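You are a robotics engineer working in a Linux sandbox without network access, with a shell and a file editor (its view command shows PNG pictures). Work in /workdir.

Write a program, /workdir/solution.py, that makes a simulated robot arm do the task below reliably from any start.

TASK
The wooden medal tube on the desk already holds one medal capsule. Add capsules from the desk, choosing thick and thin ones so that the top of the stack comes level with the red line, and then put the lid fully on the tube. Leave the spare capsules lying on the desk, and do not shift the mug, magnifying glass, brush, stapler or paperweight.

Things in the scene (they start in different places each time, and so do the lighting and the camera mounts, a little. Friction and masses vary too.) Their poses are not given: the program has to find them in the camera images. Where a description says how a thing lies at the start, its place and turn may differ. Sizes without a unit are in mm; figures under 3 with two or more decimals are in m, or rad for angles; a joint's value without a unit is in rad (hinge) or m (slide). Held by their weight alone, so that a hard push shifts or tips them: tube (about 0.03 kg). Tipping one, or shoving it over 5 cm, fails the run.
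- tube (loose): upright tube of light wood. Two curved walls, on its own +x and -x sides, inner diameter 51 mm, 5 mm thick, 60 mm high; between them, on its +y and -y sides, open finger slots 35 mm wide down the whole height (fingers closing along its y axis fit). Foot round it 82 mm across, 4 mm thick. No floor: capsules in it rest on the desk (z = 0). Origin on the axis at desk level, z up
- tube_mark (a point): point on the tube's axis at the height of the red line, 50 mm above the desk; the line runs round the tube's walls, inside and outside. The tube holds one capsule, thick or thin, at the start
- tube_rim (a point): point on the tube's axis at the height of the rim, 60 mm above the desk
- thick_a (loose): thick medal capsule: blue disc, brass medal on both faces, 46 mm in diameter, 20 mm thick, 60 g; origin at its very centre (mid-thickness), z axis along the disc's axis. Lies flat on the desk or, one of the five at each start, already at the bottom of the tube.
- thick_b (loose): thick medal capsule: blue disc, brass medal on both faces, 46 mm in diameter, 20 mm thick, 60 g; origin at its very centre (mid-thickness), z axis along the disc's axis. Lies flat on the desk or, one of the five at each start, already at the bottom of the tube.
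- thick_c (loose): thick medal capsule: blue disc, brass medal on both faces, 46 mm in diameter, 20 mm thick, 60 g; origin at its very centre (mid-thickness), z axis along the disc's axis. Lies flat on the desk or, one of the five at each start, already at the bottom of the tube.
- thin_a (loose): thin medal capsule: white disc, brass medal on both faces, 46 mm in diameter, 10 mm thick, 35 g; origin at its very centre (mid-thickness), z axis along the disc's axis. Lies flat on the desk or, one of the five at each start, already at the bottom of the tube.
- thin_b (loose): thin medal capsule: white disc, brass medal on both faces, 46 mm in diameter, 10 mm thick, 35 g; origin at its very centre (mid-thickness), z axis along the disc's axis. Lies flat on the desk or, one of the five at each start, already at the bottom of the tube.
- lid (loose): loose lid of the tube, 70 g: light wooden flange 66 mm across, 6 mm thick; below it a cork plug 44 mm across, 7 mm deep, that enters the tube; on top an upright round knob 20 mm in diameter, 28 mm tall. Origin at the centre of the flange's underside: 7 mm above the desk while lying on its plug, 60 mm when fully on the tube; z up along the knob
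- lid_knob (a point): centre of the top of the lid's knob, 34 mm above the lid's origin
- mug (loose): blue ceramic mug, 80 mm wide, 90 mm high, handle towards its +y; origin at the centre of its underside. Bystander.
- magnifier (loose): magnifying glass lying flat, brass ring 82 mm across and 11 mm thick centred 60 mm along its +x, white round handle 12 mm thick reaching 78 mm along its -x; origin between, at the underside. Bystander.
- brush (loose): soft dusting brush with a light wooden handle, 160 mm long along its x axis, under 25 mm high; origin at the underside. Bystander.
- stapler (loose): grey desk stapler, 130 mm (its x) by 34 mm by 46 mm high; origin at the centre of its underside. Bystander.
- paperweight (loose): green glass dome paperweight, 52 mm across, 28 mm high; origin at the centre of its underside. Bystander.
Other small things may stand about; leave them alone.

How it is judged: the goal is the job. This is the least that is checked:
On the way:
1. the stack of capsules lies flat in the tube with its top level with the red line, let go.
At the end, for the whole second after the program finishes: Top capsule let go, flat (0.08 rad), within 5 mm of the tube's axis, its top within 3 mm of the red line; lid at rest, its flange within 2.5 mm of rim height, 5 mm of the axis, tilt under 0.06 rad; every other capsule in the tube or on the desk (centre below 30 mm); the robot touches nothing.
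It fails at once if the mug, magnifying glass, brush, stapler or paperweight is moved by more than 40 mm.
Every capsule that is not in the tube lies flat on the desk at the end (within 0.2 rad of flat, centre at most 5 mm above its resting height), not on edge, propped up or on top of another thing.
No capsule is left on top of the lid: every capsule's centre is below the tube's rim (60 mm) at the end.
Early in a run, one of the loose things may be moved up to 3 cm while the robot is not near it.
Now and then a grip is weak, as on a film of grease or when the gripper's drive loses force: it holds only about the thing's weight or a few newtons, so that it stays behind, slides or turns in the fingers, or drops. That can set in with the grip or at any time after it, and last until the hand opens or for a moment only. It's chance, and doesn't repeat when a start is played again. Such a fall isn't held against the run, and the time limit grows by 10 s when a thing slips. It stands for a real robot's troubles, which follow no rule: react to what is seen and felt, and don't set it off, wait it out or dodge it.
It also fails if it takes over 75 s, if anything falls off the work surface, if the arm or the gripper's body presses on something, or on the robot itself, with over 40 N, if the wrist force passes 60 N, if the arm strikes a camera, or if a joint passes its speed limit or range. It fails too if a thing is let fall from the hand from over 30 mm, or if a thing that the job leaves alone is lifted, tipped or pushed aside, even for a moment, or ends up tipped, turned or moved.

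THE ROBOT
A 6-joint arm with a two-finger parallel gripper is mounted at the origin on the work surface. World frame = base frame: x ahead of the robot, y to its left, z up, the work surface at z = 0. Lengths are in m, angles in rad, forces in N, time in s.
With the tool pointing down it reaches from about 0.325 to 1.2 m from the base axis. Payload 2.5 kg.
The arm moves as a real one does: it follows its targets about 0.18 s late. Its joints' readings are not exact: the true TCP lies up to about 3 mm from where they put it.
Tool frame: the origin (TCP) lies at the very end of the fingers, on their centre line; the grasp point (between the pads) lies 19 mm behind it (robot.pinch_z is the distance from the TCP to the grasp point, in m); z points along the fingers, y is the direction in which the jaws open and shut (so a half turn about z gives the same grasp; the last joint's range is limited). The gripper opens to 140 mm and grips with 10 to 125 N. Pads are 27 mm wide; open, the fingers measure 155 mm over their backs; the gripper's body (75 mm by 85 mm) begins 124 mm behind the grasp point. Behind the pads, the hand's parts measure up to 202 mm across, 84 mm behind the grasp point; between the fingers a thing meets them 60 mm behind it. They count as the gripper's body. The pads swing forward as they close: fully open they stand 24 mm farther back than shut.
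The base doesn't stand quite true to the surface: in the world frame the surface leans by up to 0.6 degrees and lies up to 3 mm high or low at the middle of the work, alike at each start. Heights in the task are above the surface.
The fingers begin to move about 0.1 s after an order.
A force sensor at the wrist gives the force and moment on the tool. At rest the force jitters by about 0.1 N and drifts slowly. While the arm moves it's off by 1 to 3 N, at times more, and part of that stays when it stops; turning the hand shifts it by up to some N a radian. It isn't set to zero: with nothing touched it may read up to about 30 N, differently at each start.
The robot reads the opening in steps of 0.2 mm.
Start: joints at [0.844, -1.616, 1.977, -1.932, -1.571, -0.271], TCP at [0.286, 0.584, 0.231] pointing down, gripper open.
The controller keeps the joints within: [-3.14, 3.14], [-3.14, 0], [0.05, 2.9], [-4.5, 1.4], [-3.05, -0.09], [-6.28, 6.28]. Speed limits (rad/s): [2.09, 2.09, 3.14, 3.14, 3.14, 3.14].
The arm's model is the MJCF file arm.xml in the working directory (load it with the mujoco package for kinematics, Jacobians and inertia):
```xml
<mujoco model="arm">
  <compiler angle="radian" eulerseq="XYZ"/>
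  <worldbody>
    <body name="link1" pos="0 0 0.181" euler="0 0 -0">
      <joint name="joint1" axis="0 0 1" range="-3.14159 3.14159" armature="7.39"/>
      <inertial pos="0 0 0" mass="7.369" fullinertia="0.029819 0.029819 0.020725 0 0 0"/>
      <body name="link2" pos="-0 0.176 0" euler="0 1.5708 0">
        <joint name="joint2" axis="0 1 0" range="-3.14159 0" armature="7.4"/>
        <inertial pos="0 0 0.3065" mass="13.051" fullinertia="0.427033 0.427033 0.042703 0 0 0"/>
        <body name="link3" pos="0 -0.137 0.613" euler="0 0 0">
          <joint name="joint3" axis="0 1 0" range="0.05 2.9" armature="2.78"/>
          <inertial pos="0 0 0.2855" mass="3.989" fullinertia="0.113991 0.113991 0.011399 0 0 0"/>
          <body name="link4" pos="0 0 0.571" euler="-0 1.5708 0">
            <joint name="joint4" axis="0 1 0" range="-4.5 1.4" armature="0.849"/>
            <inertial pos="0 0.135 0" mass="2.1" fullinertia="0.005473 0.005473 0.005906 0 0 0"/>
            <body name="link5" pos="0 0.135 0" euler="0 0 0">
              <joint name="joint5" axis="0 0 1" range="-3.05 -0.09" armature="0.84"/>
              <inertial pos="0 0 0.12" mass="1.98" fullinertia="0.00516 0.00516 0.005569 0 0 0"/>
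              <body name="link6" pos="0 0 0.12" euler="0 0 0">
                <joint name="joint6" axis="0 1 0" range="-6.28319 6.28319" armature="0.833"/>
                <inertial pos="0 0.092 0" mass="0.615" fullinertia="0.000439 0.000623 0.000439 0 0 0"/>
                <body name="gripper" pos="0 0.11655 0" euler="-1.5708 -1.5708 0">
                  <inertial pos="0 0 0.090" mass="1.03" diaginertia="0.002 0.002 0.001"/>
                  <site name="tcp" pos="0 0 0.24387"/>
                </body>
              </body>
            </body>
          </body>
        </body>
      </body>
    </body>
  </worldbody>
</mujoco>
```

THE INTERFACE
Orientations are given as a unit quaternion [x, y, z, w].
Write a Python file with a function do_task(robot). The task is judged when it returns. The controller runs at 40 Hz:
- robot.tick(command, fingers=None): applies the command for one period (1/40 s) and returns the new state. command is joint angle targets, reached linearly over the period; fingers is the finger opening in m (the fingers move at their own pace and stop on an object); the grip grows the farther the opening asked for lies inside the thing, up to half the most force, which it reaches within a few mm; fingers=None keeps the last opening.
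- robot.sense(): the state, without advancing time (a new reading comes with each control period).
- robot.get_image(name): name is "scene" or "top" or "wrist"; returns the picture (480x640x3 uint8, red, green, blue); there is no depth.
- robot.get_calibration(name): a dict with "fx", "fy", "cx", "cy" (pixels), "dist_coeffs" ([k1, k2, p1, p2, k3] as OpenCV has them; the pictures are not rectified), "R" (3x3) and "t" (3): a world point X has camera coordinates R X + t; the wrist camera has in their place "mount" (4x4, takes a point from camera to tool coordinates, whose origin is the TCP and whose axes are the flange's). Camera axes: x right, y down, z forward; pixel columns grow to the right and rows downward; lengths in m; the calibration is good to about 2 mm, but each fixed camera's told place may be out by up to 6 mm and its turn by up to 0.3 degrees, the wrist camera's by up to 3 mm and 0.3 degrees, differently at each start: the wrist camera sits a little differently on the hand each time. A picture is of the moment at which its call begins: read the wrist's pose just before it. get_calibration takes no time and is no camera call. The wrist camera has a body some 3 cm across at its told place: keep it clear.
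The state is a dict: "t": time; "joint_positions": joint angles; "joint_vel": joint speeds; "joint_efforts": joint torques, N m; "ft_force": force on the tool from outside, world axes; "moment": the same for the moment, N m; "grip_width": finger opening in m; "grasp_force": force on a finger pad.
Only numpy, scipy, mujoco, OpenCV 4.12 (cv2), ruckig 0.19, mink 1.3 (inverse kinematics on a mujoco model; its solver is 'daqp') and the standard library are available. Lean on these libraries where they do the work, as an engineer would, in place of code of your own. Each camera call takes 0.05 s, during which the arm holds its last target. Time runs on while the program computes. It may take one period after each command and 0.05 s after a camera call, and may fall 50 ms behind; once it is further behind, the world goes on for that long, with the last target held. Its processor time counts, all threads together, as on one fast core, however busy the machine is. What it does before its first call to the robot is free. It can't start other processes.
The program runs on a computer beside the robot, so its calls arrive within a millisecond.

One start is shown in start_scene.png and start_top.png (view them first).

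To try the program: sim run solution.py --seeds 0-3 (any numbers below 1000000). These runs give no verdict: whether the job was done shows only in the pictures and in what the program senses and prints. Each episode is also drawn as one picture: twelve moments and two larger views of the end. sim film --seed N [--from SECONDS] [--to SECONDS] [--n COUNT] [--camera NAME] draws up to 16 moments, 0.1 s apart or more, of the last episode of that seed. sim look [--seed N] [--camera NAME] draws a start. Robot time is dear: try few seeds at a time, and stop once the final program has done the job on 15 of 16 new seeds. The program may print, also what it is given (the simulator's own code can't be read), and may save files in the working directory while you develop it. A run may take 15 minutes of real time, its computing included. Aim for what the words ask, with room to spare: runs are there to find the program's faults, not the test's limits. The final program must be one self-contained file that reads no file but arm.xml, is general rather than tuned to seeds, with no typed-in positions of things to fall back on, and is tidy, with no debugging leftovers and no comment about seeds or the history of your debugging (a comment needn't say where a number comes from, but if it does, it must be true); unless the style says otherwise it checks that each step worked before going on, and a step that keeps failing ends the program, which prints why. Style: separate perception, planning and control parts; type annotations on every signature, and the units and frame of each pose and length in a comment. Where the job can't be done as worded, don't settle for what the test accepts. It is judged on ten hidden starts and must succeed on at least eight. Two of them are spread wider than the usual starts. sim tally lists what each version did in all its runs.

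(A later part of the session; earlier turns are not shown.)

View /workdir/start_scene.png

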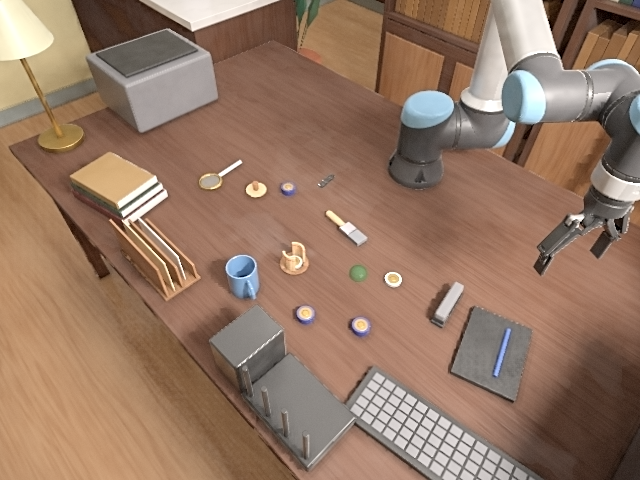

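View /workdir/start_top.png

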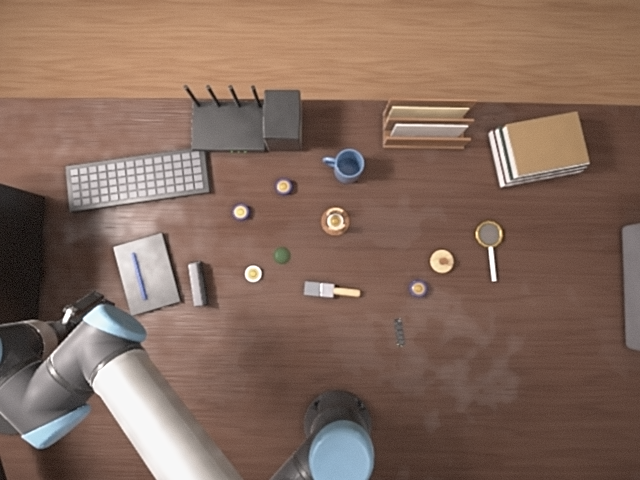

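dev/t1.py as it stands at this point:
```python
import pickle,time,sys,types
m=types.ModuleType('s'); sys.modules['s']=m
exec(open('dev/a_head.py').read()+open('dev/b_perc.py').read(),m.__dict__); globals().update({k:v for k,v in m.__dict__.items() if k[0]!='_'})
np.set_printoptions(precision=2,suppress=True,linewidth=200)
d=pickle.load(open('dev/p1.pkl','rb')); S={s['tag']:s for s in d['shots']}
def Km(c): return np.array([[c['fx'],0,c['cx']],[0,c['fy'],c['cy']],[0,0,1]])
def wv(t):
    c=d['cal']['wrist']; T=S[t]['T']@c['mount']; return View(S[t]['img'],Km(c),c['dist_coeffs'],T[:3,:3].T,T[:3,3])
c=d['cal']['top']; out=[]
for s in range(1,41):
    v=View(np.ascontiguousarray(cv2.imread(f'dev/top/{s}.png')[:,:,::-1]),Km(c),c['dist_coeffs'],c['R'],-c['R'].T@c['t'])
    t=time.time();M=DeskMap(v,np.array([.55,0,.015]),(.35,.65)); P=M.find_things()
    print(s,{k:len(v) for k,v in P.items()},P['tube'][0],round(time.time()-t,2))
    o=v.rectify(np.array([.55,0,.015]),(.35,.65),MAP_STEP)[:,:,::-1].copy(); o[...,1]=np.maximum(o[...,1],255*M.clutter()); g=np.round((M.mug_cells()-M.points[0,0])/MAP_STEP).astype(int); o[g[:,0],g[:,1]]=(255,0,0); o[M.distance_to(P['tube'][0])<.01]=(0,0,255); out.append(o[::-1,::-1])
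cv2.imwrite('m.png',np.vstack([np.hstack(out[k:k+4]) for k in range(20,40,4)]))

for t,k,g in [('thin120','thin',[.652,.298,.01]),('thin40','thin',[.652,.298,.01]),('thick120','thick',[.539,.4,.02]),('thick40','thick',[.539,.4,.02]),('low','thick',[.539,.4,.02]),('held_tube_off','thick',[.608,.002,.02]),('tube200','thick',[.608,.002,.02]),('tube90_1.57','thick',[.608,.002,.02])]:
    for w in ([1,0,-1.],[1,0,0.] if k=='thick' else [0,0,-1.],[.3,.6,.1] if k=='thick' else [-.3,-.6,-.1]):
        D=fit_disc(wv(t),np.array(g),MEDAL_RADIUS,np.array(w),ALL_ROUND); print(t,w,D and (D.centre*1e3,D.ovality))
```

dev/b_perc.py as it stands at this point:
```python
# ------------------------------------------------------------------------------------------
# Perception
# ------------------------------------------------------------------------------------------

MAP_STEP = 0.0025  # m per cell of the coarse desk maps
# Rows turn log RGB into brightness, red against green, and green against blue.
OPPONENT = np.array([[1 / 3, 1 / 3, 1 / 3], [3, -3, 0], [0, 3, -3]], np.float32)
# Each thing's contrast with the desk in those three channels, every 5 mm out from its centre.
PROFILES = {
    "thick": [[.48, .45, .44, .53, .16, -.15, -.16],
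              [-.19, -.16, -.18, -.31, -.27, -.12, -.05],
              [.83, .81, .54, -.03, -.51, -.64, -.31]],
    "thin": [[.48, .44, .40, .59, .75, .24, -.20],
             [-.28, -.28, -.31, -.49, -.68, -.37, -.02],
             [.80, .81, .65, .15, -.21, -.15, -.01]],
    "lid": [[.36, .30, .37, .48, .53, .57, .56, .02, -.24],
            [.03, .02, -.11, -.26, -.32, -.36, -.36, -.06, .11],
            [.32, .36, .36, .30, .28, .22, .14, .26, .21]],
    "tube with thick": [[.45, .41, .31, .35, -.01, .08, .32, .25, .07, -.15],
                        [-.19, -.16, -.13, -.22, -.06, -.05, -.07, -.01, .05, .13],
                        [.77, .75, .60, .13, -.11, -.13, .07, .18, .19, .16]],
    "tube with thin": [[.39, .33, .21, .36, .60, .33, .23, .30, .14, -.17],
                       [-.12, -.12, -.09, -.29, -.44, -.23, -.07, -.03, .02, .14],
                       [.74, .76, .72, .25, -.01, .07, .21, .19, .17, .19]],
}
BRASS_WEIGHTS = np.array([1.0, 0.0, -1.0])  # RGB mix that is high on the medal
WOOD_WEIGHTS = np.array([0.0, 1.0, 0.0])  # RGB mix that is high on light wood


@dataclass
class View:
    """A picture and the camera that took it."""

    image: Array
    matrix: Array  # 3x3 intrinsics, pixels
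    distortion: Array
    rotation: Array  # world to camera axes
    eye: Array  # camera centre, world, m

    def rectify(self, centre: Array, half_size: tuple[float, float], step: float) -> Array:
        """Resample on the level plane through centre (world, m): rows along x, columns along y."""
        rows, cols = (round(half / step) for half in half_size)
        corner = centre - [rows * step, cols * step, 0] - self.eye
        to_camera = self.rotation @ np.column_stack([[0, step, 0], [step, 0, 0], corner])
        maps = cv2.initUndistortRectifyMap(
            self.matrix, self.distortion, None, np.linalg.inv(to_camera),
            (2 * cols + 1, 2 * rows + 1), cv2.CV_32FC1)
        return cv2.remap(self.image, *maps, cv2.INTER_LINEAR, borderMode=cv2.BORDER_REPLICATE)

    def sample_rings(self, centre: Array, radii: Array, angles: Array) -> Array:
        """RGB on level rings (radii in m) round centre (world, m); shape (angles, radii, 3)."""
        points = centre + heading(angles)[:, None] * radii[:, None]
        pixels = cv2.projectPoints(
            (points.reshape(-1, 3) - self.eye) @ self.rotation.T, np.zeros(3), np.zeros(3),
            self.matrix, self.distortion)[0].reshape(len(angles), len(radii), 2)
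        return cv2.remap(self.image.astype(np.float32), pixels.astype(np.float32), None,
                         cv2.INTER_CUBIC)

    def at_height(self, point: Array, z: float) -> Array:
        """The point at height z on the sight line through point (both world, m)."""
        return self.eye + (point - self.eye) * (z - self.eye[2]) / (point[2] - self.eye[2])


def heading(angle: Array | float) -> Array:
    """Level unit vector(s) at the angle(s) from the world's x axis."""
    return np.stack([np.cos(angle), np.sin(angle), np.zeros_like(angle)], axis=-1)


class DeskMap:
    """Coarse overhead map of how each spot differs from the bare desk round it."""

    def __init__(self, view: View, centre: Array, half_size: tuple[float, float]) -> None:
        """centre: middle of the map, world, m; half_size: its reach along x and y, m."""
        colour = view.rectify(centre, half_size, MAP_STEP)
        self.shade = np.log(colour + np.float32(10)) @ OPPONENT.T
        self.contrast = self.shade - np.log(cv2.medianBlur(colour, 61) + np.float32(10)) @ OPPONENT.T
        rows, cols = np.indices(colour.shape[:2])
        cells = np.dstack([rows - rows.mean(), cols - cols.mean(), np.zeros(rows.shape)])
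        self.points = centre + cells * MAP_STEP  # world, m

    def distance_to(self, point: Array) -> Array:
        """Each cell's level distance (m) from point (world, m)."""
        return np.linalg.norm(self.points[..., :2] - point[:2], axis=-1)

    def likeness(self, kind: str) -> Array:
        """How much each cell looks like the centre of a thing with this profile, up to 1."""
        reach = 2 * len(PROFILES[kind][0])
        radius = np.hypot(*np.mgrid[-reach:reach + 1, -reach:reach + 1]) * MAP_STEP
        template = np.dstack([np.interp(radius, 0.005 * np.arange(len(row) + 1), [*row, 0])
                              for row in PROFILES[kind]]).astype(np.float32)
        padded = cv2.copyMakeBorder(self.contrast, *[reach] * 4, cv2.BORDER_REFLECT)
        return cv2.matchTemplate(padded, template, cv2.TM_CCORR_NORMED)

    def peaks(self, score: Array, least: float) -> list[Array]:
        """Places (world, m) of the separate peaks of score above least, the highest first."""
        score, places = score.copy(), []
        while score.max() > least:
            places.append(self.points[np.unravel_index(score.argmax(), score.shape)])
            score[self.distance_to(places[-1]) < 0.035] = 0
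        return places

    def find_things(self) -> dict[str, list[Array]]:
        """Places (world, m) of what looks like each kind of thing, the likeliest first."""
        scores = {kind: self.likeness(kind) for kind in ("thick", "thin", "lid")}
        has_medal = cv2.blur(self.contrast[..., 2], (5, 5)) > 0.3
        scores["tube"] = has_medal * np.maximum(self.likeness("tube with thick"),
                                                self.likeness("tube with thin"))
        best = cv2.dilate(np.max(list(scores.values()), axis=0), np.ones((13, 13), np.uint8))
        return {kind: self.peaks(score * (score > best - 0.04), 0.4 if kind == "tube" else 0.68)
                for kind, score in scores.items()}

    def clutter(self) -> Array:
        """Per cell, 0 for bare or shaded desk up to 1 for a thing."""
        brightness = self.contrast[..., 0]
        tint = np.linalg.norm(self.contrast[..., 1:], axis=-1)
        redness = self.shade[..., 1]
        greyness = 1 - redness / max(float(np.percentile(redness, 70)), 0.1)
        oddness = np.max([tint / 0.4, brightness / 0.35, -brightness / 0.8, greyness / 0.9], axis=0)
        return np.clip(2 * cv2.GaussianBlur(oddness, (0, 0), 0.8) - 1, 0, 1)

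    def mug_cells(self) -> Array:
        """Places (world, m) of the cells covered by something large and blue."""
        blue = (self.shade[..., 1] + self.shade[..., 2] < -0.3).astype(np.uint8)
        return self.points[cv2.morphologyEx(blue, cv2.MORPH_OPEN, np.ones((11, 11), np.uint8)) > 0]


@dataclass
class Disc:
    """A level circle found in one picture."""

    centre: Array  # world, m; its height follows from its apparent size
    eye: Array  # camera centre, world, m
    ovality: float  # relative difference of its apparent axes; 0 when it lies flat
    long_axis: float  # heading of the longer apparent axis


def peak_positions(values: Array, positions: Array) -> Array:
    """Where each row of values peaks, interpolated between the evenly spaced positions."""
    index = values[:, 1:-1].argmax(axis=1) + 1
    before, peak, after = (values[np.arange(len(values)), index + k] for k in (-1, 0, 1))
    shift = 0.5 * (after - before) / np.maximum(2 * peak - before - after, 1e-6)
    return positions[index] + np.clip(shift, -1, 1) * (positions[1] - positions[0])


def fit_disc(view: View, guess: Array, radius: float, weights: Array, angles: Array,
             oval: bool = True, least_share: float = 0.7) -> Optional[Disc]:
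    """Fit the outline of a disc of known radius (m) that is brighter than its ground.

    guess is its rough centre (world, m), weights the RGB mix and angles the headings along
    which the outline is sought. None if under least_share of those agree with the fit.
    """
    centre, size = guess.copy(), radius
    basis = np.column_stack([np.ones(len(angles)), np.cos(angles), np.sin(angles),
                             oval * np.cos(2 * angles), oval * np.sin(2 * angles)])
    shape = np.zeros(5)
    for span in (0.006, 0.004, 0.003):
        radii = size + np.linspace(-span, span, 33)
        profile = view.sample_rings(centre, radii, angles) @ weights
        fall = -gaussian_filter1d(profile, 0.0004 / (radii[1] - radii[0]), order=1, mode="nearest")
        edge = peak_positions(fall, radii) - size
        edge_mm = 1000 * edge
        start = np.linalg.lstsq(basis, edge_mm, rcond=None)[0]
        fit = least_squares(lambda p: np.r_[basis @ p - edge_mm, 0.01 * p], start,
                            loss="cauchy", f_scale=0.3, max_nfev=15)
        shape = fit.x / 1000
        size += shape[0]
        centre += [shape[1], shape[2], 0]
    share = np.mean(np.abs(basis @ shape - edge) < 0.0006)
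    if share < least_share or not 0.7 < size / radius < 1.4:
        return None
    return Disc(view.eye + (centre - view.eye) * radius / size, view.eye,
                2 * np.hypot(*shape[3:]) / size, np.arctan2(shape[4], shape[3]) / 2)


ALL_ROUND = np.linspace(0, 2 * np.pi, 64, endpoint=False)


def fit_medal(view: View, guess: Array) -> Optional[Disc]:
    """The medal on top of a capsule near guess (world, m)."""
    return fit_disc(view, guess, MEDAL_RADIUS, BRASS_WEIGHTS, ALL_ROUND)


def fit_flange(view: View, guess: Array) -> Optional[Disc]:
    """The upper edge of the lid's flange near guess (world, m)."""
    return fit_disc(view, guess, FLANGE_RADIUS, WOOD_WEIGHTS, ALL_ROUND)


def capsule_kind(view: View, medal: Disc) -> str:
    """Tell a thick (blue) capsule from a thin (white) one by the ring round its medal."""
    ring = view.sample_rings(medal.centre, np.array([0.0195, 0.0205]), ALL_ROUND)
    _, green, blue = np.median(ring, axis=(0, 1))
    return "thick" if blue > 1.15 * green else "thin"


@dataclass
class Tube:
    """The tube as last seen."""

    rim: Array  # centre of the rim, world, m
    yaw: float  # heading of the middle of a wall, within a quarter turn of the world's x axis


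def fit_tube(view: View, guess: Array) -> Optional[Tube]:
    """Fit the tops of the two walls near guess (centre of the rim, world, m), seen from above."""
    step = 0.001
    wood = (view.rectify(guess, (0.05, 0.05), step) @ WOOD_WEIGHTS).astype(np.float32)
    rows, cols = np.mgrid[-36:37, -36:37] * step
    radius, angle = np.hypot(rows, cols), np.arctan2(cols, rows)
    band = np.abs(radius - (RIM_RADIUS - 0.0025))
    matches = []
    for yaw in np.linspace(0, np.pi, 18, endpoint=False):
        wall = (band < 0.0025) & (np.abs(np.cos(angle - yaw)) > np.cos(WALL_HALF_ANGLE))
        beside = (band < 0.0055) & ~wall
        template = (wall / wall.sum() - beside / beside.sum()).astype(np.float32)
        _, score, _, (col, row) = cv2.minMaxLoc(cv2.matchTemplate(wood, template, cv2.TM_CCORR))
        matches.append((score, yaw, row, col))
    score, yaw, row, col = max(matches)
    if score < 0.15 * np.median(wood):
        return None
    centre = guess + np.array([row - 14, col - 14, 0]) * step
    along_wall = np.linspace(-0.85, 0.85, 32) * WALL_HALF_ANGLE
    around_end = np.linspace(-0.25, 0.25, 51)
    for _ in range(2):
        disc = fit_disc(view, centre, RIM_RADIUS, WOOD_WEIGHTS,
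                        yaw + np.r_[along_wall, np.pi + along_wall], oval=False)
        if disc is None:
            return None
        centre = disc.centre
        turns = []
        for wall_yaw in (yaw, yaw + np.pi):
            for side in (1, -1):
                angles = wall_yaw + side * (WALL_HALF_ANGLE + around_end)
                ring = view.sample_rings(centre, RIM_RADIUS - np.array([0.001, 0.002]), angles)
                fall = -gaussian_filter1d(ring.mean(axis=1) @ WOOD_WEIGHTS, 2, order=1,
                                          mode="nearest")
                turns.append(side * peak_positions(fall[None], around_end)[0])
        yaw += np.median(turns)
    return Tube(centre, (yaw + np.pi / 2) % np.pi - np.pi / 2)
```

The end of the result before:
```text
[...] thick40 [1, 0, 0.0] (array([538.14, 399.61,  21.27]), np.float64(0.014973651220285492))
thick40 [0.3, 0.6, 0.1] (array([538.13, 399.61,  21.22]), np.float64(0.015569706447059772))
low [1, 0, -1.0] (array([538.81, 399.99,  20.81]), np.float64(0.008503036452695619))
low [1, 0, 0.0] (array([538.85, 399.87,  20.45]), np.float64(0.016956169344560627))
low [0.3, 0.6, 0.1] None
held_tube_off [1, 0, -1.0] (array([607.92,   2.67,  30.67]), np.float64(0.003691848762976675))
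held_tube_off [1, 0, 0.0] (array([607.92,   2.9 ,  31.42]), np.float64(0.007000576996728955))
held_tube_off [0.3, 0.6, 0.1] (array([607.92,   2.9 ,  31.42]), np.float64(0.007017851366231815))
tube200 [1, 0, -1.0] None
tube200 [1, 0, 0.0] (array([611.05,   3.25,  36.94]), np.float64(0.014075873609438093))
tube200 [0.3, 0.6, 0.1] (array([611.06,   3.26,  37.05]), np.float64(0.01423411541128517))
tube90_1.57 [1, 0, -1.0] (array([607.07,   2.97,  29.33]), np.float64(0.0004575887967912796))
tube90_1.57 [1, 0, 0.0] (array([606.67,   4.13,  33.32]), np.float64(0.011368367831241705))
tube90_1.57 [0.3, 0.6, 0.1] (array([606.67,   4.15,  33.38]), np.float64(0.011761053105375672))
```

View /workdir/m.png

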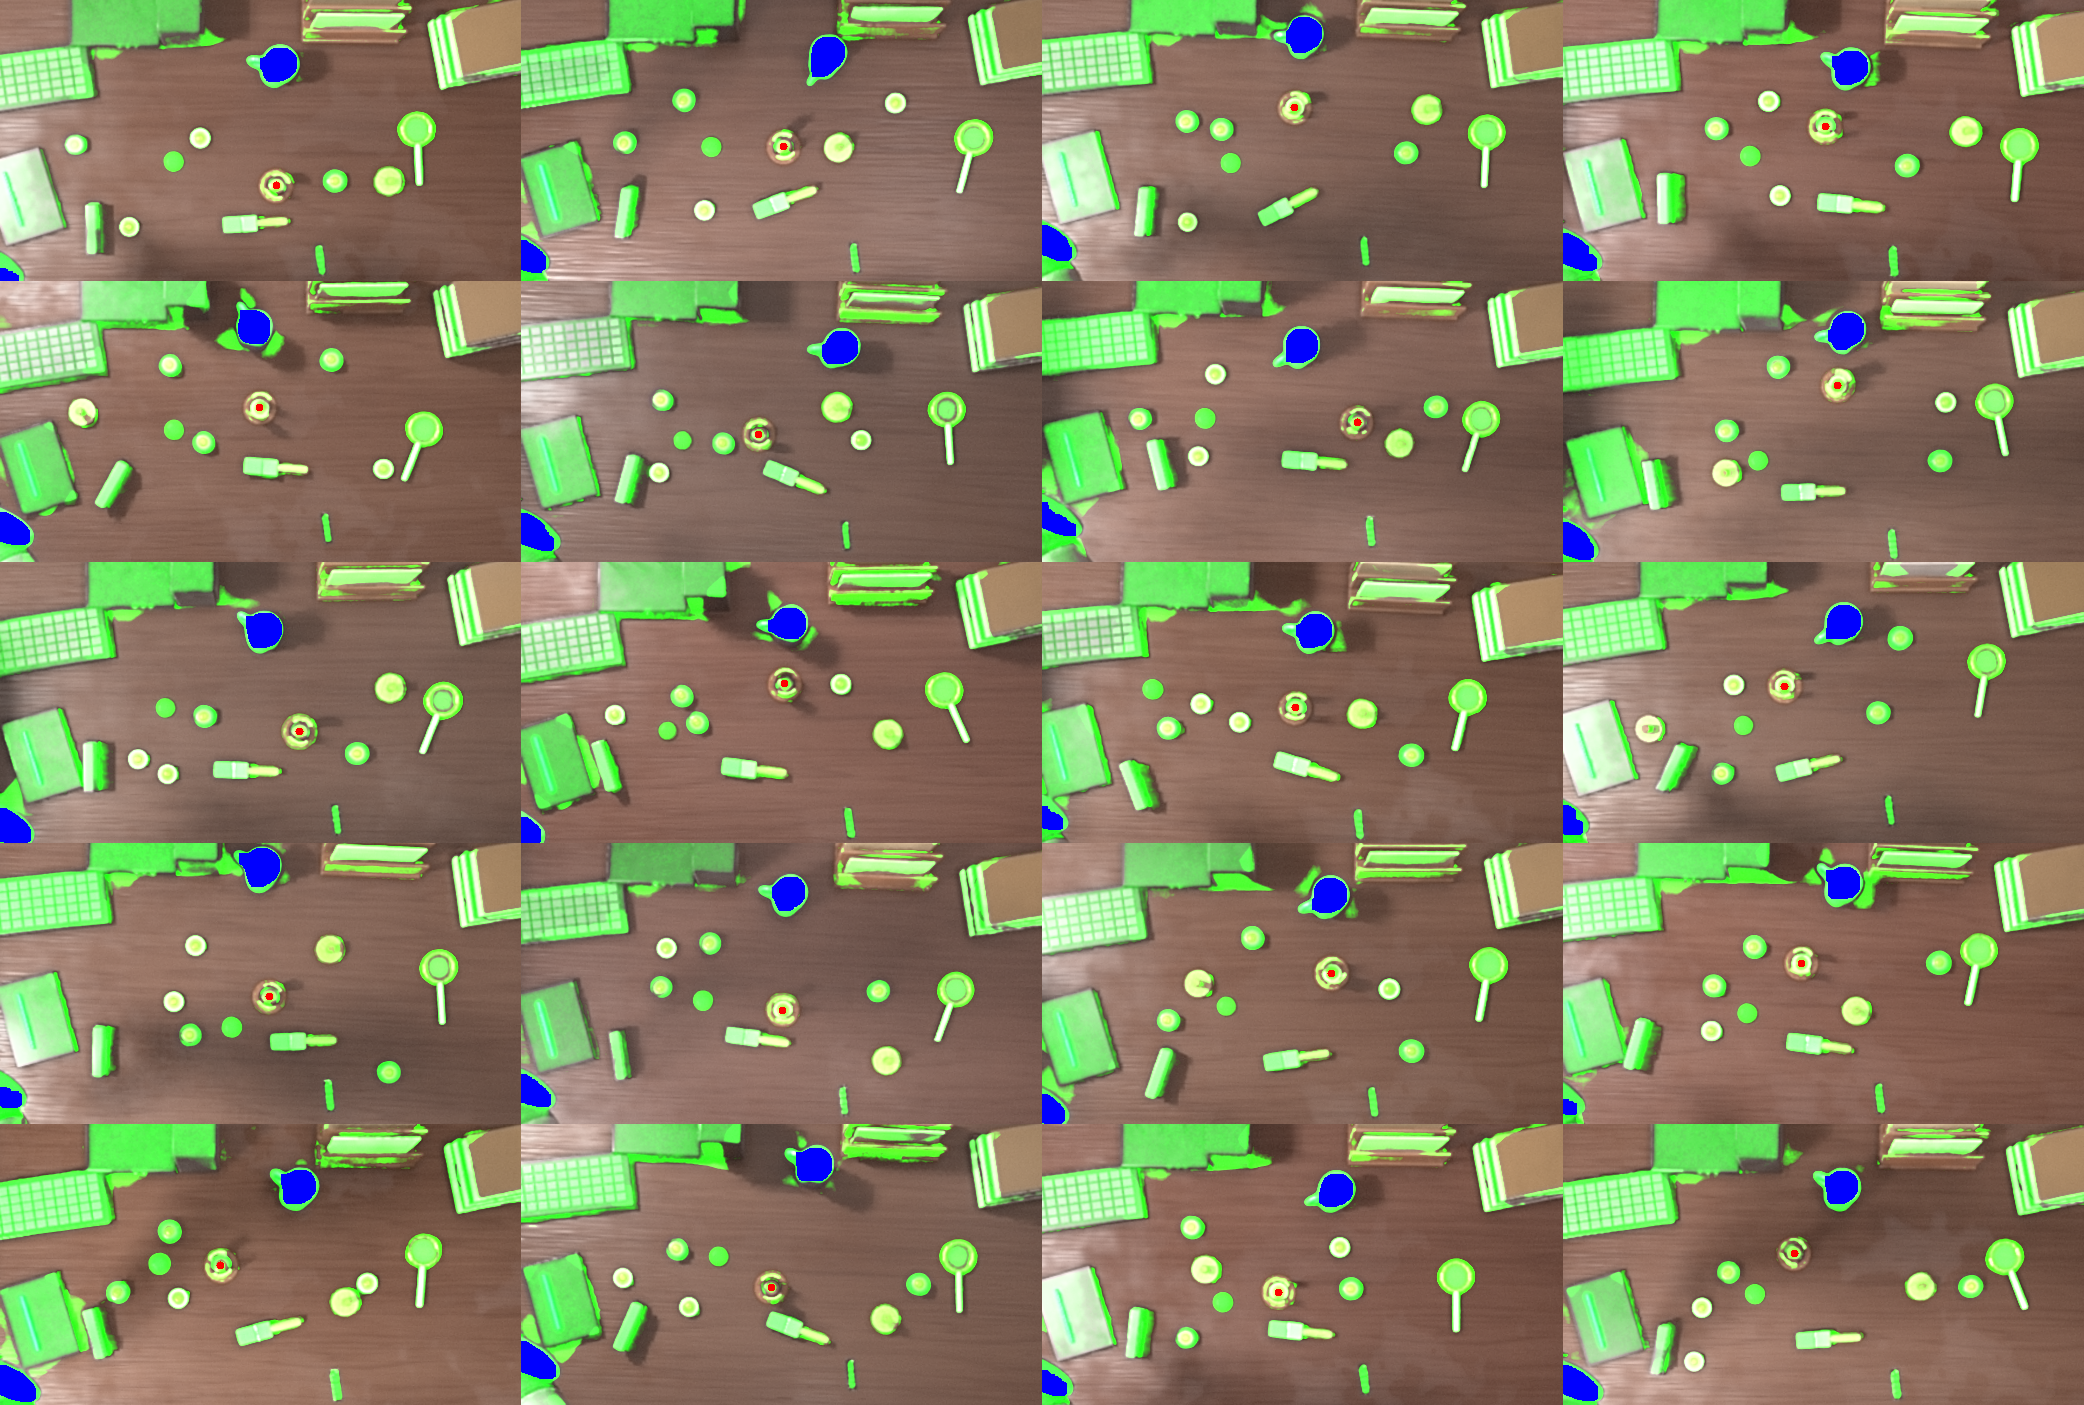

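```bash
cd /workdir; python - <<'E'
s=open('dev/b_perc.py').read()
s=s.replace('''(score > best - 0.04), 0.4''','''(score >= best), 0.4''')
s+='''def triangulate(first: Disc, second: Disc) -> Array:
    """The centre (world, m) of a disc seen from two places."""
    rays = np.column_stack([first.centre - first.eye, second.eye - second.centre])
    reach = np.linalg.lstsq(rays, second.eye - first.eye, rcond=None)[0]
    return second.eye - rays[:, 1] * reach[1]


def find_disc(view: View, kind: str, near: Array, reach: float) -> Optional[Disc]:
    """The capsule's medal or lid's flange closest to near (world, m), within reach (m) of it."""
    desk = DeskMap(view, near, (reach + 0.06, reach + 0.06))
    places = desk.peaks(desk.likeness(kind) * (desk.distance_to(near) < reach), 0.45)
    for place in sorted(places, key=lambda p: np.linalg.norm(p - near)):
        disc = fit_top(view, kind, place)
        if disc is not None and (kind == "lid" or capsule_kind(view, disc) == kind):
            return disc
    return None


def find_tube(view: View, near: Array) -> Optional[Tube]:
    """The tube, if the centre of its rim is within about 5 cm of near (world, m)."""
    tube = fit_tube(view, near)
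    if tube is not None:
        return tube
    desk = DeskMap(view, near - [0, 0, 0.04], (0.12, 0.12))
    score = np.max([desk.likeness(kind) for kind in PROFILES if kind != "lid"], axis=0)
    for place in desk.peaks(score * (desk.distance_to(near) < 0.06), 0.3):
        tube = fit_tube(view, place + [0, 0, 0.04])
        if tube is not None:
            return tube
    return None


class Cameras:
    """Takes pictures and tells where the camera was for each."""

    def __init__(self, robot: Any, arm: Arm) -> None:
        self.robot, self.arm = robot, arm
        self.mount = np.array(robot.get_calibration("wrist")["mount"])  # camera to tool, m

    def take(self, name: str) -> View:
        """A picture from the named camera."""
        told = self.robot.get_calibration(name)
        if name == "wrist":
            camera = self.arm.tool_frame() @ self.mount
            rotation, eye = camera[:3, :3].T, camera[:3, 3]
        else:
            rotation, eye = told["R"], -told["R"].T @ told["t"]
        matrix = np.array([[told["fx"], 0, told["cx"]], [0, told["fy"], told["cy"]], [0, 0, 1]])
        return View(self.robot.get_image(name), matrix, told["dist_coeffs"], rotation, eye)

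    def pose_over(self, point: Array, z: float, yaw: float) -> Array:
        """The pose at height z (m) that puts the wrist camera right above point (world, m)."""
        return np.r_[(point - tool_axes(yaw) @ self.mount[:3, 3])[:2], z, yaw]

    def correct_sideways(self, points: list[Array], yaws: list[float]) -> None:
        """Correct the mount from where one spot was seen (world, m) at two yaws of the hand."""
        turn = (tool_axes(yaws[0]) - tool_axes(yaws[1]))[:2, :2]
        self.mount[:2, 3] += np.linalg.solve(turn, (points[1] - points[0])[:2])

    def correct_height(self, seen: float, felt: float) -> None:
        """Correct the mount from the height (world, m) at which one surface was seen and felt."""
        self.mount[2, 3] += seen - felt


'''
i=s.index('def fit_medal'); j=s.index('def capsule_kind')
s=s[:i]+'''def fit_top(view: View, kind: str, guess: Array) -> Optional[Disc]:
    """The top of the lid's flange, or else a capsule's upper medal, near guess (world, m)."""
    if kind == "lid":
        return fit_disc(view, guess, FLANGE_RADIUS, WOOD_WEIGHTS, ALL_ROUND, least_share=0.55)
    return fit_disc(view, guess, MEDAL_RADIUS, BRASS_WEIGHTS, ALL_ROUND)


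'''+s[j:]
open('dev/b_perc.py','w').write(s)
E
cat > dev/c_plan.py <<'E'
# ------------------------------------------------------------------------------------------
# Planning
# ------------------------------------------------------------------------------------------

TRAVEL_Z = 0.110  # m, world; a thing's underside at this height clears the mug
LOW_TRAVEL_Z = 0.078  # m, world; the same for everything on the work area but the mug
FINGER_LINK = 0.100  # m, length of the links on which the pads swing


def tool_axes(yaw: float) -> Array:
    """Rotation from tool to world axes with the tool pointing down."""
    cos, sin = np.cos(yaw), np.sin(yaw)
    return np.array([[cos, sin, 0], [sin, -cos, 0], [0, 0, -1]])


def tip_setback(opening: float) -> float:
    """How far (m) the finger tips stand behind the TCP at this opening (m)."""
    shut = -0.005  # m, sideways reach of a link with the fingers shut
    return float(np.sqrt(FINGER_LINK ** 2 - shut ** 2)
                 - np.sqrt(FINGER_LINK ** 2 - (shut + opening / 2) ** 2))


def next_capsule(stack: float) -> Optional[str]:
    """The kind to add to a stack of this height (m); None once it is level with the line."""
    return next((kind for kind, size in THICKNESS.items() if stack + size < MARK_HEIGHT + 0.001),
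                None)


def plan_grasp_yaw(desk: DeskMap, centre: Array, own_radius: float,
                   preferred: float) -> tuple[float, float]:
    """The yaw that keeps the fingers clearest of the things round centre (world, m), and its cost.

    Clutter within own_radius (m) is the thing itself. Ties go to the preferred yaw.
    """
    distance = desk.distance_to(centre)
    around = (distance > own_radius) & (distance < 0.085)
    offsets = (desk.points[around] - centre)[:, :2]
    clutter = desk.clutter()[around]
    yaws = preferred + np.radians(np.arange(-90, 90, 5))
    across = np.abs(offsets @ heading(yaws)[:, :2].T)
    along = np.abs(offsets @ heading(yaws + np.pi / 2)[:, :2].T)
    gap = np.hypot(np.maximum(across - 0.0135, 0), np.maximum(along - 0.038, 0))  # m, to a finger
    costs = clutter @ np.exp(-gap / 0.008) + 1.5 * np.abs(yaws - preferred)
    return float(yaws[costs.argmin()]), float(costs.min())


def distance_to_path(points: Array, start: Array, end: Array) -> Array:
    """Level distance (m) of each point from the straight path (all world, m)."""
    offsets, path = points[..., :2] - start[:2], (end - start)[:2]
    share = np.clip(offsets @ path / max(path @ path, 1e-9), 0, 1)
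    return np.linalg.norm(offsets - share[..., None] * path, axis=-1)


def carry_height(mug_cells: Array, start: Array, end: Array) -> float:
    """Height (world, m) for the underside of a thing carried from start to end (world, m)."""
    if len(mug_cells) and distance_to_path(mug_cells, start, end).min() > 0.11:
        return LOW_TRAVEL_Z
    return TRAVEL_Z


E
cat > dev/d_ctl.py <<'E'
# ------------------------------------------------------------------------------------------
# Control
# ------------------------------------------------------------------------------------------

PERIOD = 0.025  # s
TOUCH_SPEED = 0.012  # m/s
TOUCH_FORCE = 4.0  # N, sudden rise that counts as contact
PRESS_FORCE = 9.0  # N, any rise that counts as contact
SQUEEZE = 0.008  # m, how far inside a thing the fingers are sent


class Arm:
    """Straight-line moves, guarded descents and the gripper."""

    def __init__(self, robot: Any) -> None:
        self.robot = robot
        model = mujoco.MjModel.from_xml_path("arm.xml")
        self.measured, self.commanded = mink.Configuration(model), mink.Configuration(model)
        self.ik_task = mink.FrameTask("tcp", "site", position_cost=1.0, orientation_cost=1.0)
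        self.ik_limits = [mink.ConfigurationLimit(model)]
        self.state = robot.sense()
        self.commanded.update(self.state["joint_positions"])
        frame = self.tool_frame()
        self.pose = np.r_[frame[:3, 3], np.arctan2(frame[1, 0], frame[0, 0])]  # last target
        self.opening: Optional[float] = None  # m, last order to the fingers
        self.held_width: Optional[float] = None  # m, opening at which a thing was gripped

    def tool_frame(self) -> Array:
        """Measured 4x4 transform from tool to world, m."""
        self.measured.update(self.robot.sense()["joint_positions"])
        return self.measured.get_transform_frame_to_world("tcp", "site").as_matrix()

    def position(self) -> Array:
        """Measured TCP position, world, m."""
        return self.tool_frame()[:3, 3]

    def step(self, pose: Array) -> None:
        """Send the arm to a nearby pose for one period."""
        self.pose = np.array(pose)
        self.ik_task.set_target(mink.SE3.from_rotation_and_translation(
            mink.SO3.from_matrix(tool_axes(pose[3])), self.pose[:3]))
        for _ in range(2):
            velocity = mink.solve_ik(self.commanded, [self.ik_task], PERIOD, "daqp", damping=1e-8,
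                                     limits=self.ik_limits)
            self.commanded.integrate_inplace(velocity, PERIOD)
        self.state = self.robot.tick(self.commanded.q, self.opening)

    def wait(self, duration: float) -> None:
        """Hold the target for duration (s)."""
        for _ in range(round(duration / PERIOD)):
            self.step(self.pose)

    def settle(self) -> None:
        """Wait until the lagging arm has caught up with its target."""
        for _ in range(30):
            if np.abs(self.state["joint_positions"] - self.commanded.q).max() < 0.001:
                return
            self.step(self.pose)

    def grip_lost(self) -> bool:
        """Whether the fingers have closed past the thing they held."""
        return self.held_width is not None and self.state["grip_width"] < self.held_width - 0.004

    def request(self, target: Array, speed: float) -> InputParameter:
        """A straight move from the present target to the pose target at up to speed (m/s)."""
        request = InputParameter(4)
        request.current_position, request.target_position = list(self.pose), list(target)
        request.max_velocity = [speed] * 3 + [1.8]
        request.max_acceleration = [1.5] * 3 + [6.0]
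        request.max_jerk = [12.0] * 3 + [50.0]
        request.synchronization = Synchronization.Phase
        return request

    @staticmethod
    def samples(request: InputParameter) -> list[Any]:
        """Pose, velocity and acceleration at each period of the requested move."""
        trajectory = Trajectory(4)
        Ruckig(4).calculate(request, trajectory)
        return [trajectory.at_time(min(t, trajectory.duration))
                for t in np.arange(PERIOD, trajectory.duration + PERIOD, PERIOD)]

    def move(self, target: Array, speed: float = 0.5) -> None:
        """Move straight to the pose target; brake and raise GripLost if the thing held falls."""
        request = self.request(target, speed)
        for pose, velocity, acceleration in self.samples(request):
            self.step(pose)
            if self.grip_lost():
                request.control_interface = ControlInterface.Velocity
                request.current_position = pose
                request.current_velocity, request.current_acceleration = velocity, acceleration
                for braking, _, _ in self.samples(request):
                    self.step(braking)
                raise GripLost("it slipped out of the fingers")

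    def move_to_height(self, z: float, speed: float = 0.5) -> None:
        """Move straight up or down until the TCP is at z (world, m)."""
        self.move(np.r_[self.pose[:2], z, self.pose[3]], speed)

    def descend(self, slow_from: float, lowest: float, speed: float) -> Optional[float]:
        """Go down at speed (m/s), creeping between the TCP heights slow_from and lowest (world, m).

        Stops at a contact and returns the TCP height there; None if nothing was touched.
        """
        heights = []
        if slow_from < self.pose[2] - 0.001:
            request = self.request(np.r_[self.pose[:2], slow_from, self.pose[3]], speed)
            request.target_velocity = [0, 0, -TOUCH_SPEED, 0]
            heights = [pose[2] for pose, _, _ in self.samples(request)]
        creep_from = heights[-1] if heights else self.pose[2]
        heights += [*np.arange(creep_from, lowest, -TOUCH_SPEED * PERIOD)[1:], *[lowest] * 8]
        forces = [self.state["ft_force"][2]]
        for z in heights:
            self.step(np.r_[self.pose[:2], z, self.pose[3]])
            if self.grip_lost():
                raise GripLost("it slipped out of the fingers on the way down")
            forces.append(self.state["ft_force"][2])
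            sudden = z <= creep_from and forces[-1] - np.median(forces[-8:]) > TOUCH_FORCE
            if sudden or forces[-1] - forces[0] > PRESS_FORCE:
                contact = self.position()[2]
                # Aiming as far above the contact as the target was below it halts the arm sooner.
                for target in (2 * contact - z, 2 * contact - z, contact + 0.0003):
                    self.step(np.r_[self.pose[:2], target, self.pose[3]])
                return float(contact)
        return None

    def grip(self, width: float) -> None:
        """Close the fingers on a thing of this width (m) and check that it is held."""
        self.opening = width - SQUEEZE
        for _ in range(32):
            self.step(self.pose)
            if self.state["grasp_force"] > 25 or self.state["grip_width"] < width - 0.006:
                break
        self.wait(0.1)
        if abs(self.state["grip_width"] - width) > 0.004:
            raise StepFailed(f"the fingers closed to {self.state['grip_width'] * 1000:.0f} mm")
        self.held_width = self.state["grip_width"]

    def release(self, opening: float) -> None:
        """Open the fingers to opening (m) and wait for them."""
        self.opening, self.held_width = opening, None
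        for _ in range(32):
            self.step(self.pose)
            if self.state["grip_width"] > opening - 0.002:
                return


E
cat > dev/e_task.py <<'E'
# ------------------------------------------------------------------------------------------
# The job
# ------------------------------------------------------------------------------------------

TRIES = 4
WORK_CENTRE = np.array([0.55, 0.0, 0.015])  # world, m; middle of the area searched from above
WORK_HALF_SIZE = (0.35, 0.65)  # m, along x and y
OPENING = {"thick": 0.058, "thin": 0.058, "lid": 0.044}  # m, before gripping and after letting go
TOP_HEIGHT = {**THICKNESS, "lid": LID_THICKNESS}  # m, from underside to medal or top of flange
TIP_CLEARANCE = 0.0015  # m, finger tips above the underside of the capsule held
KNOB_GRIP = 0.021  # m, how much of the knob the pads cover


@dataclass
class Load:
    """A thing in the fingers."""

    kind: str
    offset: Array  # centre of its medal or of the top of its flange, tool frame, m
    size_error: float  # m along the tool's z: depth told by its apparent size less true depth
    origin: Array  # pose at which it was gripped

    def hang(self) -> float:
        """How far (m) its underside is below the TCP."""
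        return float(self.offset[2]) + TOP_HEIGHT[self.kind]


class Job:
    """The sequence of steps, each checked before the next."""

    def __init__(self, robot: Any) -> None:
        self.arm = Arm(robot)
        self.cameras = Cameras(robot, self.arm)
        self.parking = self.arm.pose.copy()  # pose that leaves the top camera's view free
        self.survey = DeskMap(self.cameras.take("top"), WORK_CENTRE, WORK_HALF_SIZE)
        self.places = self.survey.find_things()  # world, m
        self.mug_cells = self.survey.mug_cells()
        self.arm.opening = OPENING["thick"]
        self.tube = self.find_tube_and_calibrate()
        self.stack = 0.0  # m, height of the capsules in the tube

    def run(self) -> None:
        """Fill the tube and close it."""
        self.stack = THICKNESS[self.kind_in_tube()]
        while (kind := next_capsule(self.stack)) is not None:
            self.transfer(kind, self.capsule_is_in)
            self.stack += THICKNESS[kind]
        self.transfer("lid", self.lid_is_on)

    def transfer(self, kind: str, is_done: Callable[[str], bool]) -> None:
        """Bring a thing of this kind to the tube, trying again where a step fails."""
        place = self.choose(kind)
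        for _ in range(TRIES):
            at_tube = False
            try:
                load = self.pick(kind, place)
                self.bring_to_tube(load)
                at_tube = True
                self.lower_into_tube(load)
            except StepFailed as failure:
                print(f"{kind}: {failure}")
            self.let_go(kind)
            if at_tube and is_done(kind):
                return
            place = self.find_again(kind)
        raise StepFailed(f"the {kind} is not in place after {TRIES} tries")

    # Looking

    def look_down_on(self, point: Array, yaw: float, z: float = TRAVEL_Z) -> View:
        """A wrist picture from right above point (world, m), with the TCP at z (world, m)."""
        self.arm.move(self.cameras.pose_over(point, z, yaw))
        self.arm.settle()
        return self.cameras.take("wrist")

    def look_at_tube(self, near: Array, yaw: float, z: float = TRAVEL_Z) -> tuple[Tube, View]:
        """Measure the tube near (world, m) from above its axis, where only its rim shows."""
        for _ in range(TRIES):
            view = self.look_down_on(near, yaw, z)
            tube = find_tube(view, near)
            if tube is None:
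                break
            if np.linalg.norm((tube.rim - view.eye)[:2]) < 0.018:
                return tube, view
            near = np.r_[tube.rim[:2], near[2]]
        raise StepFailed("the tube is not to be seen")

    def find_tube_and_calibrate(self) -> Tube:
        """Find the tube and, by seeing it at two yaws, the wrist camera's true place."""
        for place in self.places["tube"] * 2:
            try:
                first, _ = self.look_at_tube(np.r_[place[:2], RIM_HEIGHT], np.pi / 2)
                yaw = min(first.yaw, 0.0)
                second, _ = self.look_at_tube(first.rim, yaw)
            except StepFailed:
                continue
            if np.linalg.norm((first.rim - second.rim)[:2]) < 0.012:
                self.cameras.correct_sideways([first.rim, second.rim], [np.pi / 2, yaw])
                return self.look_at_tube(second.rim, yaw)[0]
        raise StepFailed("the tube was not found")

    def kind_in_tube(self) -> str:
        """The kind of capsule that lies at the bottom of the tube."""
        view = self.cameras.take("wrist")
        medal = fit_top(view, "thick", self.tube.rim - [0, 0, RIM_HEIGHT - 0.015])
        if medal is None:
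            raise StepFailed("no capsule is to be seen in the tube")
        return capsule_kind(view, medal)

    def capsule_is_in(self, kind: str) -> bool:
        """Whether a capsule of this kind now lies flat on top of the stack."""
        slanted = self.cameras.take("wrist")
        self.tube, view = self.look_at_tube(self.tube.rim, self.arm.pose[3], self.arm.pose[2])
        expected = self.tube.rim + [0, 0, self.stack + THICKNESS[kind] - RIM_HEIGHT]
        medal = fit_top(view, kind, expected)
        if medal is None or medal.ovality > 0.05:
            raise StepFailed("the top capsule does not lie flat in the tube")
        second = fit_top(slanted, kind, np.r_[medal.centre[:2], expected[2]])
        top = medal.centre if second is None else triangulate(medal, second)
        dbg("stack", (top - expected) * 1e3, (medal.centre - expected) * 1e3, medal.ovality, second is not None)
        return capsule_kind(view, medal) == kind and abs(top[2] - expected[2]) < 0.009

    def lid_is_on(self, kind: str) -> bool:
        """Whether the lid sits level and centred on the rim."""
        view = self.look_down_on(self.tube.rim, self.arm.pose[3], self.arm.pose[2])
        expected = self.tube.rim + [0, 0, FLANGE_THICKNESS]
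        flange = find_disc(view, kind, expected, 0.02)
        if flange is None:
            return False
        error = flange.centre - expected
        dbg("lid", error * 1e3, flange.ovality)
        return np.linalg.norm(error[:2]) < 0.0045 and abs(error[2]) < 0.004

    def choose(self, kind: str) -> Array:
        """Take from the list the place (world, m) of the handiest thing of this kind."""
        places = self.places[kind]
        if not places:
            raise StepFailed(f"no {kind} is to be seen on the desk")
        costs = [plan_grasp_yaw(self.survey, place, 0.030, self.tube.yaw)[1]
                 + 20 * np.linalg.norm(place - self.tube.rim) for place in places]
        return places.pop(0 if kind == "lid" else int(np.argmin(costs)))

    def find_again(self, kind: str) -> Array:
        """The place (world, m) of the thing that was lost."""
        here = self.arm.pose[:3].copy()
        self.arm.move(self.parking)
        self.arm.settle()
        self.survey = DeskMap(self.cameras.take("top"), WORK_CENTRE, WORK_HALF_SIZE)
        found = self.survey.find_things()[kind]
        for spare in self.places[kind]:
            found = sorted(found, key=lambda p: np.linalg.norm(p - spare))[1:]
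        if not found:
            raise StepFailed(f"the {kind} was not found again")
        return min(found, key=lambda p: np.linalg.norm(p - here))

    # Handling

    def pick(self, kind: str, place: Array) -> Load:
        """Grip the thing of this kind that lies near place (world, m)."""
        arm = self.arm
        arm.opening = OPENING[kind]
        near = np.r_[place[:2], TOP_HEIGHT[kind]]
        view = self.look_down_on(near, self.tube.yaw)
        disc = find_disc(view, kind, near, 0.055)
        if disc is None:
            raise StepFailed("it is not where it was seen before")
        own_radius = (FLANGE_RADIUS if kind == "lid" else CAPSULE_RADIUS) + 0.004
        desk = DeskMap(view, disc.centre, (0.12, 0.12))
        yaw, cost = plan_grasp_yaw(desk, disc.centre, own_radius, self.tube.yaw)
        arm.move(np.r_[disc.centre[:2], TRAVEL_Z - 0.01, yaw])
        arm.settle()
        second = fit_top(self.cameras.take("wrist"), kind, disc.centre)
        top = disc.centre if second is None or kind == "lid" else triangulate(disc, second)
        dbg("pick", kind, top * 1e3, disc.centre * 1e3, second and second.centre * 1e3, "oval", disc.ovality, "yaw", yaw, cost)
        arm.move(np.r_[top[:2], arm.pose[2:]])
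        if kind == "lid":
            grip_z = top[2] + KNOB_HEIGHT - KNOB_GRIP
            arm.move_to_height(grip_z + 0.02)
            if arm.descend(grip_z, grip_z, 0.06) is not None:
                raise StepFailed("the fingers met something on the way down")
            arm.grip(2 * KNOB_RADIUS)
        else:
            top[2] = self.reach_round_capsule(top[2] - THICKNESS[kind]) + THICKNESS[kind]
            arm.grip(2 * CAPSULE_RADIUS)
        frame, view = arm.tool_frame(), self.cameras.take("wrist")
        held = fit_top(view, kind, top)
        if held is None:
            raise StepFailed("it is not to be seen between the fingers")
        offset = frame[:3, :3].T @ (view.at_height(held.centre, top[2]) - frame[:3, 3])
        dbg("grip", arm.state["grip_width"], arm.state["grasp_force"], offset * 1e3, (top[2] - held.centre[2]) * 1e3, held.ovality)
        return Load(kind, offset, top[2] - held.centre[2], arm.pose.copy())

    def reach_round_capsule(self, seen_desk: float) -> float:
        """Lower the open fingers to just above the desk; heights of the desk are world, m.

        Returns the height at which the desk was felt.
        """
        setback = tip_setback(self.arm.opening)
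        self.arm.move_to_height(seen_desk + 0.045)
        self.arm.settle()
        contact = self.arm.descend(seen_desk - setback + 0.006, seen_desk - setback - 0.008, 0.08)
        dbg("touch", contact and (contact + setback - seen_desk) * 1e3)
        if contact is None or contact + setback > seen_desk + 0.007:
            raise StepFailed("the fingers did not meet the desk where it was seen")
        desk = contact + setback
        self.cameras.correct_height(seen_desk, desk)
        self.arm.move_to_height(desk + TIP_CLEARANCE - tip_setback(2 * CAPSULE_RADIUS))
        return desk

    def check_load(self, load: Load, view: View) -> None:
        """Update where the load sits in the fingers from a picture taken at the present pose."""
        frame = self.arm.tool_frame()
        axes, tcp = frame[:3, :3], frame[:3, 3]
        disc = fit_top(view, load.kind, tcp + axes @ load.offset)
        if disc is None:
            raise GripLost("it is no longer to be seen in the fingers")
        # Take the point on the sight line that best fits both its last place and its size.
        eye, sight = axes.T @ (view.eye - tcp), axes.T @ (disc.centre - view.eye)
        likely = np.r_[load.offset[:2], (eye + sight)[2] - load.size_error]
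        weights = 1 / np.array([0.001, 0.0005, 0.003]) ** 2
        offset = eye + sight * (weights * sight @ (likely - eye)) / (weights * sight @ sight)
        dbg("load", offset * 1e3, (likely[2] - load.offset[2]) * 1e3, disc.ovality, self.arm.state["grasp_force"])
        load.offset = offset

    def bring_to_tube(self, load: Load) -> None:
        """Carry the load to beside the tube and measure both in one picture."""
        beside = self.cameras.pose_over(self.tube.rim, 0.0, self.tube.yaw)
        z = carry_height(self.mug_cells, self.arm.pose, beside) + load.hang()
        self.arm.move_to_height(z)
        self.tube, view = self.look_at_tube(self.tube.rim, self.tube.yaw, z)
        dbg("tube", self.tube.rim * 1e3, self.tube.yaw)
        self.check_load(load, view)

    def lower_into_tube(self, load: Load) -> None:
        """Lower the load down the tube's axis until it rests on the stack, or the lid on the rim."""
        arm, tube = self.arm, self.tube
        depth = PLUG_DEPTH if load.kind == "lid" else RIM_HEIGHT - self.stack
        entry = tube.rim[2] + load.hang()
        seat = entry - depth
        arm.move(np.r_[(tube.rim - tool_axes(tube.yaw) @ load.offset)[:2], entry + 0.010, tube.yaw])
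        arm.settle()
        contact = arm.descend(seat + 0.005, seat - 0.006, 0.035)
        dbg("seat", contact and (contact - seat) * 1e3)

    def let_go(self, kind: str) -> None:
        """Open the fingers and lift them clear."""
        self.arm.release(OPENING[kind])
        self.arm.move_to_height(TRAVEL_Z + (0.01 if kind == "lid" else 0))
        self.arm.settle()


def do_task(robot: Any) -> None:
    """Entry point: do the job, or print why it was given up."""
    try:
        Job(robot).run()
        print("Done: the stack is level with the line and the lid is on.")
    except StepFailed as failure:
        print(f"Gave up: {failure}.")
E
cat > dev/wrap.py <<'E'

import pickle, time as _time
np.set_printoptions(precision=2, suppress=True, linewidth=200)
_R = None
def dbg(*a):
    print(f"[{_R.sense()['t']:.1f}]", *[round(float(x), 3) if isinstance(x, (float, np.floating)) else x for x in a])
_do = do_task
_views = []; _log = []
_take = Cameras.take
def _t(self, name):
    v = _take(self, name); _views.append((name, self.robot.sense()['t'], dict(v.__dict__), self.arm.pose.copy())); return v
Cameras.take = _t
_step = Arm.step
def _s(self, pose):
    _step(self, pose); s = self.state; _log.append(np.r_[s['t'], pose, s['ft_force'], s['grip_width'], s['grasp_force']])
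Arm.step = _s
def do_task(robot):
    global _R; _R = robot
    key = f"{robot.get_calibration('top')['fx']:.3f}"
    try: _do(robot)
    finally:
        print('key', key, 't', robot.sense()['t']); pickle.dump((_views, np.array(_log)), open(f'/workdir/dev/rec/{key}.pkl', 'wb'))
E
mkdir -p dev/rec
cat > dev/build.sh <<'E'
cd /workdir; cat dev/a_head.py dev/b_perc.py dev/c_plan.py dev/d_ctl.py dev/e_task.py > dev/full.py; cat dev/full.py dev/wrap.py > dev/dbg.py; grep -v '^ *dbg(' dev/full.py > solution.py
E
sh dev/build.sh; sim run dev/dbg.py --seeds 1
```

```text
seed 1: ran (54.65 s, 0.82 s of it while the program computed)
  peaks (forces smoothed over 0.04 s; joint_speed as a share of its limit): {'wrist_N': 31.3, 'joint_speed': 0.57}
  printed:
    [7.5] pick thick [537.97 397.4   19.83] [538.04 397.91  26.32] [538.13 397.57  20.8 ] oval 0.012 yaw 0.527 0.876
    [10.1] touch -1.462
    [10.6] grip 0.042 61.786 [ -0.16   1.09 -19.93] -0.728 0.009
    [13.0] tube [610.13   0.52  73.94] 0.549
    [13.0] load [ -0.05   0.97 -20.05] -0.965 0.007 61.687
    [16.4] seat None
    [18.6] stack [ 2.06  1.31 -7.89] [1.89 1.44 4.68] 0.005 True
    [21.2] pick thin [395.66 237.95   6.57] [395.73 237.87   8.49] [396.29 238.61  10.41] oval 0.009 yaw 0.533 0.0
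    [23.6] touch 1.324
    thin: the fingers closed to 41 mm
    [29.9] pick thin [396.35 236.82   7.86] [396.42 236.74   9.64] [396.99 237.5   11.81] oval 0.008 yaw 0.533 0.0
    [32.3] touch 0.074
    thin: the fingers closed to 41 mm
    [38.6] pick thin [397.08 235.76   8.  ] [397.16 235.67  10.1 ] [397.65 236.36  11.52] oval 0.006 yaw 0.533 0.0
    [41.1] touch 0.042
    thin: the fingers closed to 41 mm
    [47.4] pick thin [397.75 234.64   7.94] [397.82 234.57   9.89] [398.39 235.31  11.88] oval 0.007 yaw 0.533 0.0
    [49.8] touch 0.056
    thin: the fingers closed to 41 mm
    Gave up: the thin is not in place after 4 tries.
    key 445.514 t 53.35
seed 1 drawn, picture: /workdir/pics/film_3_1.png
1 run
```

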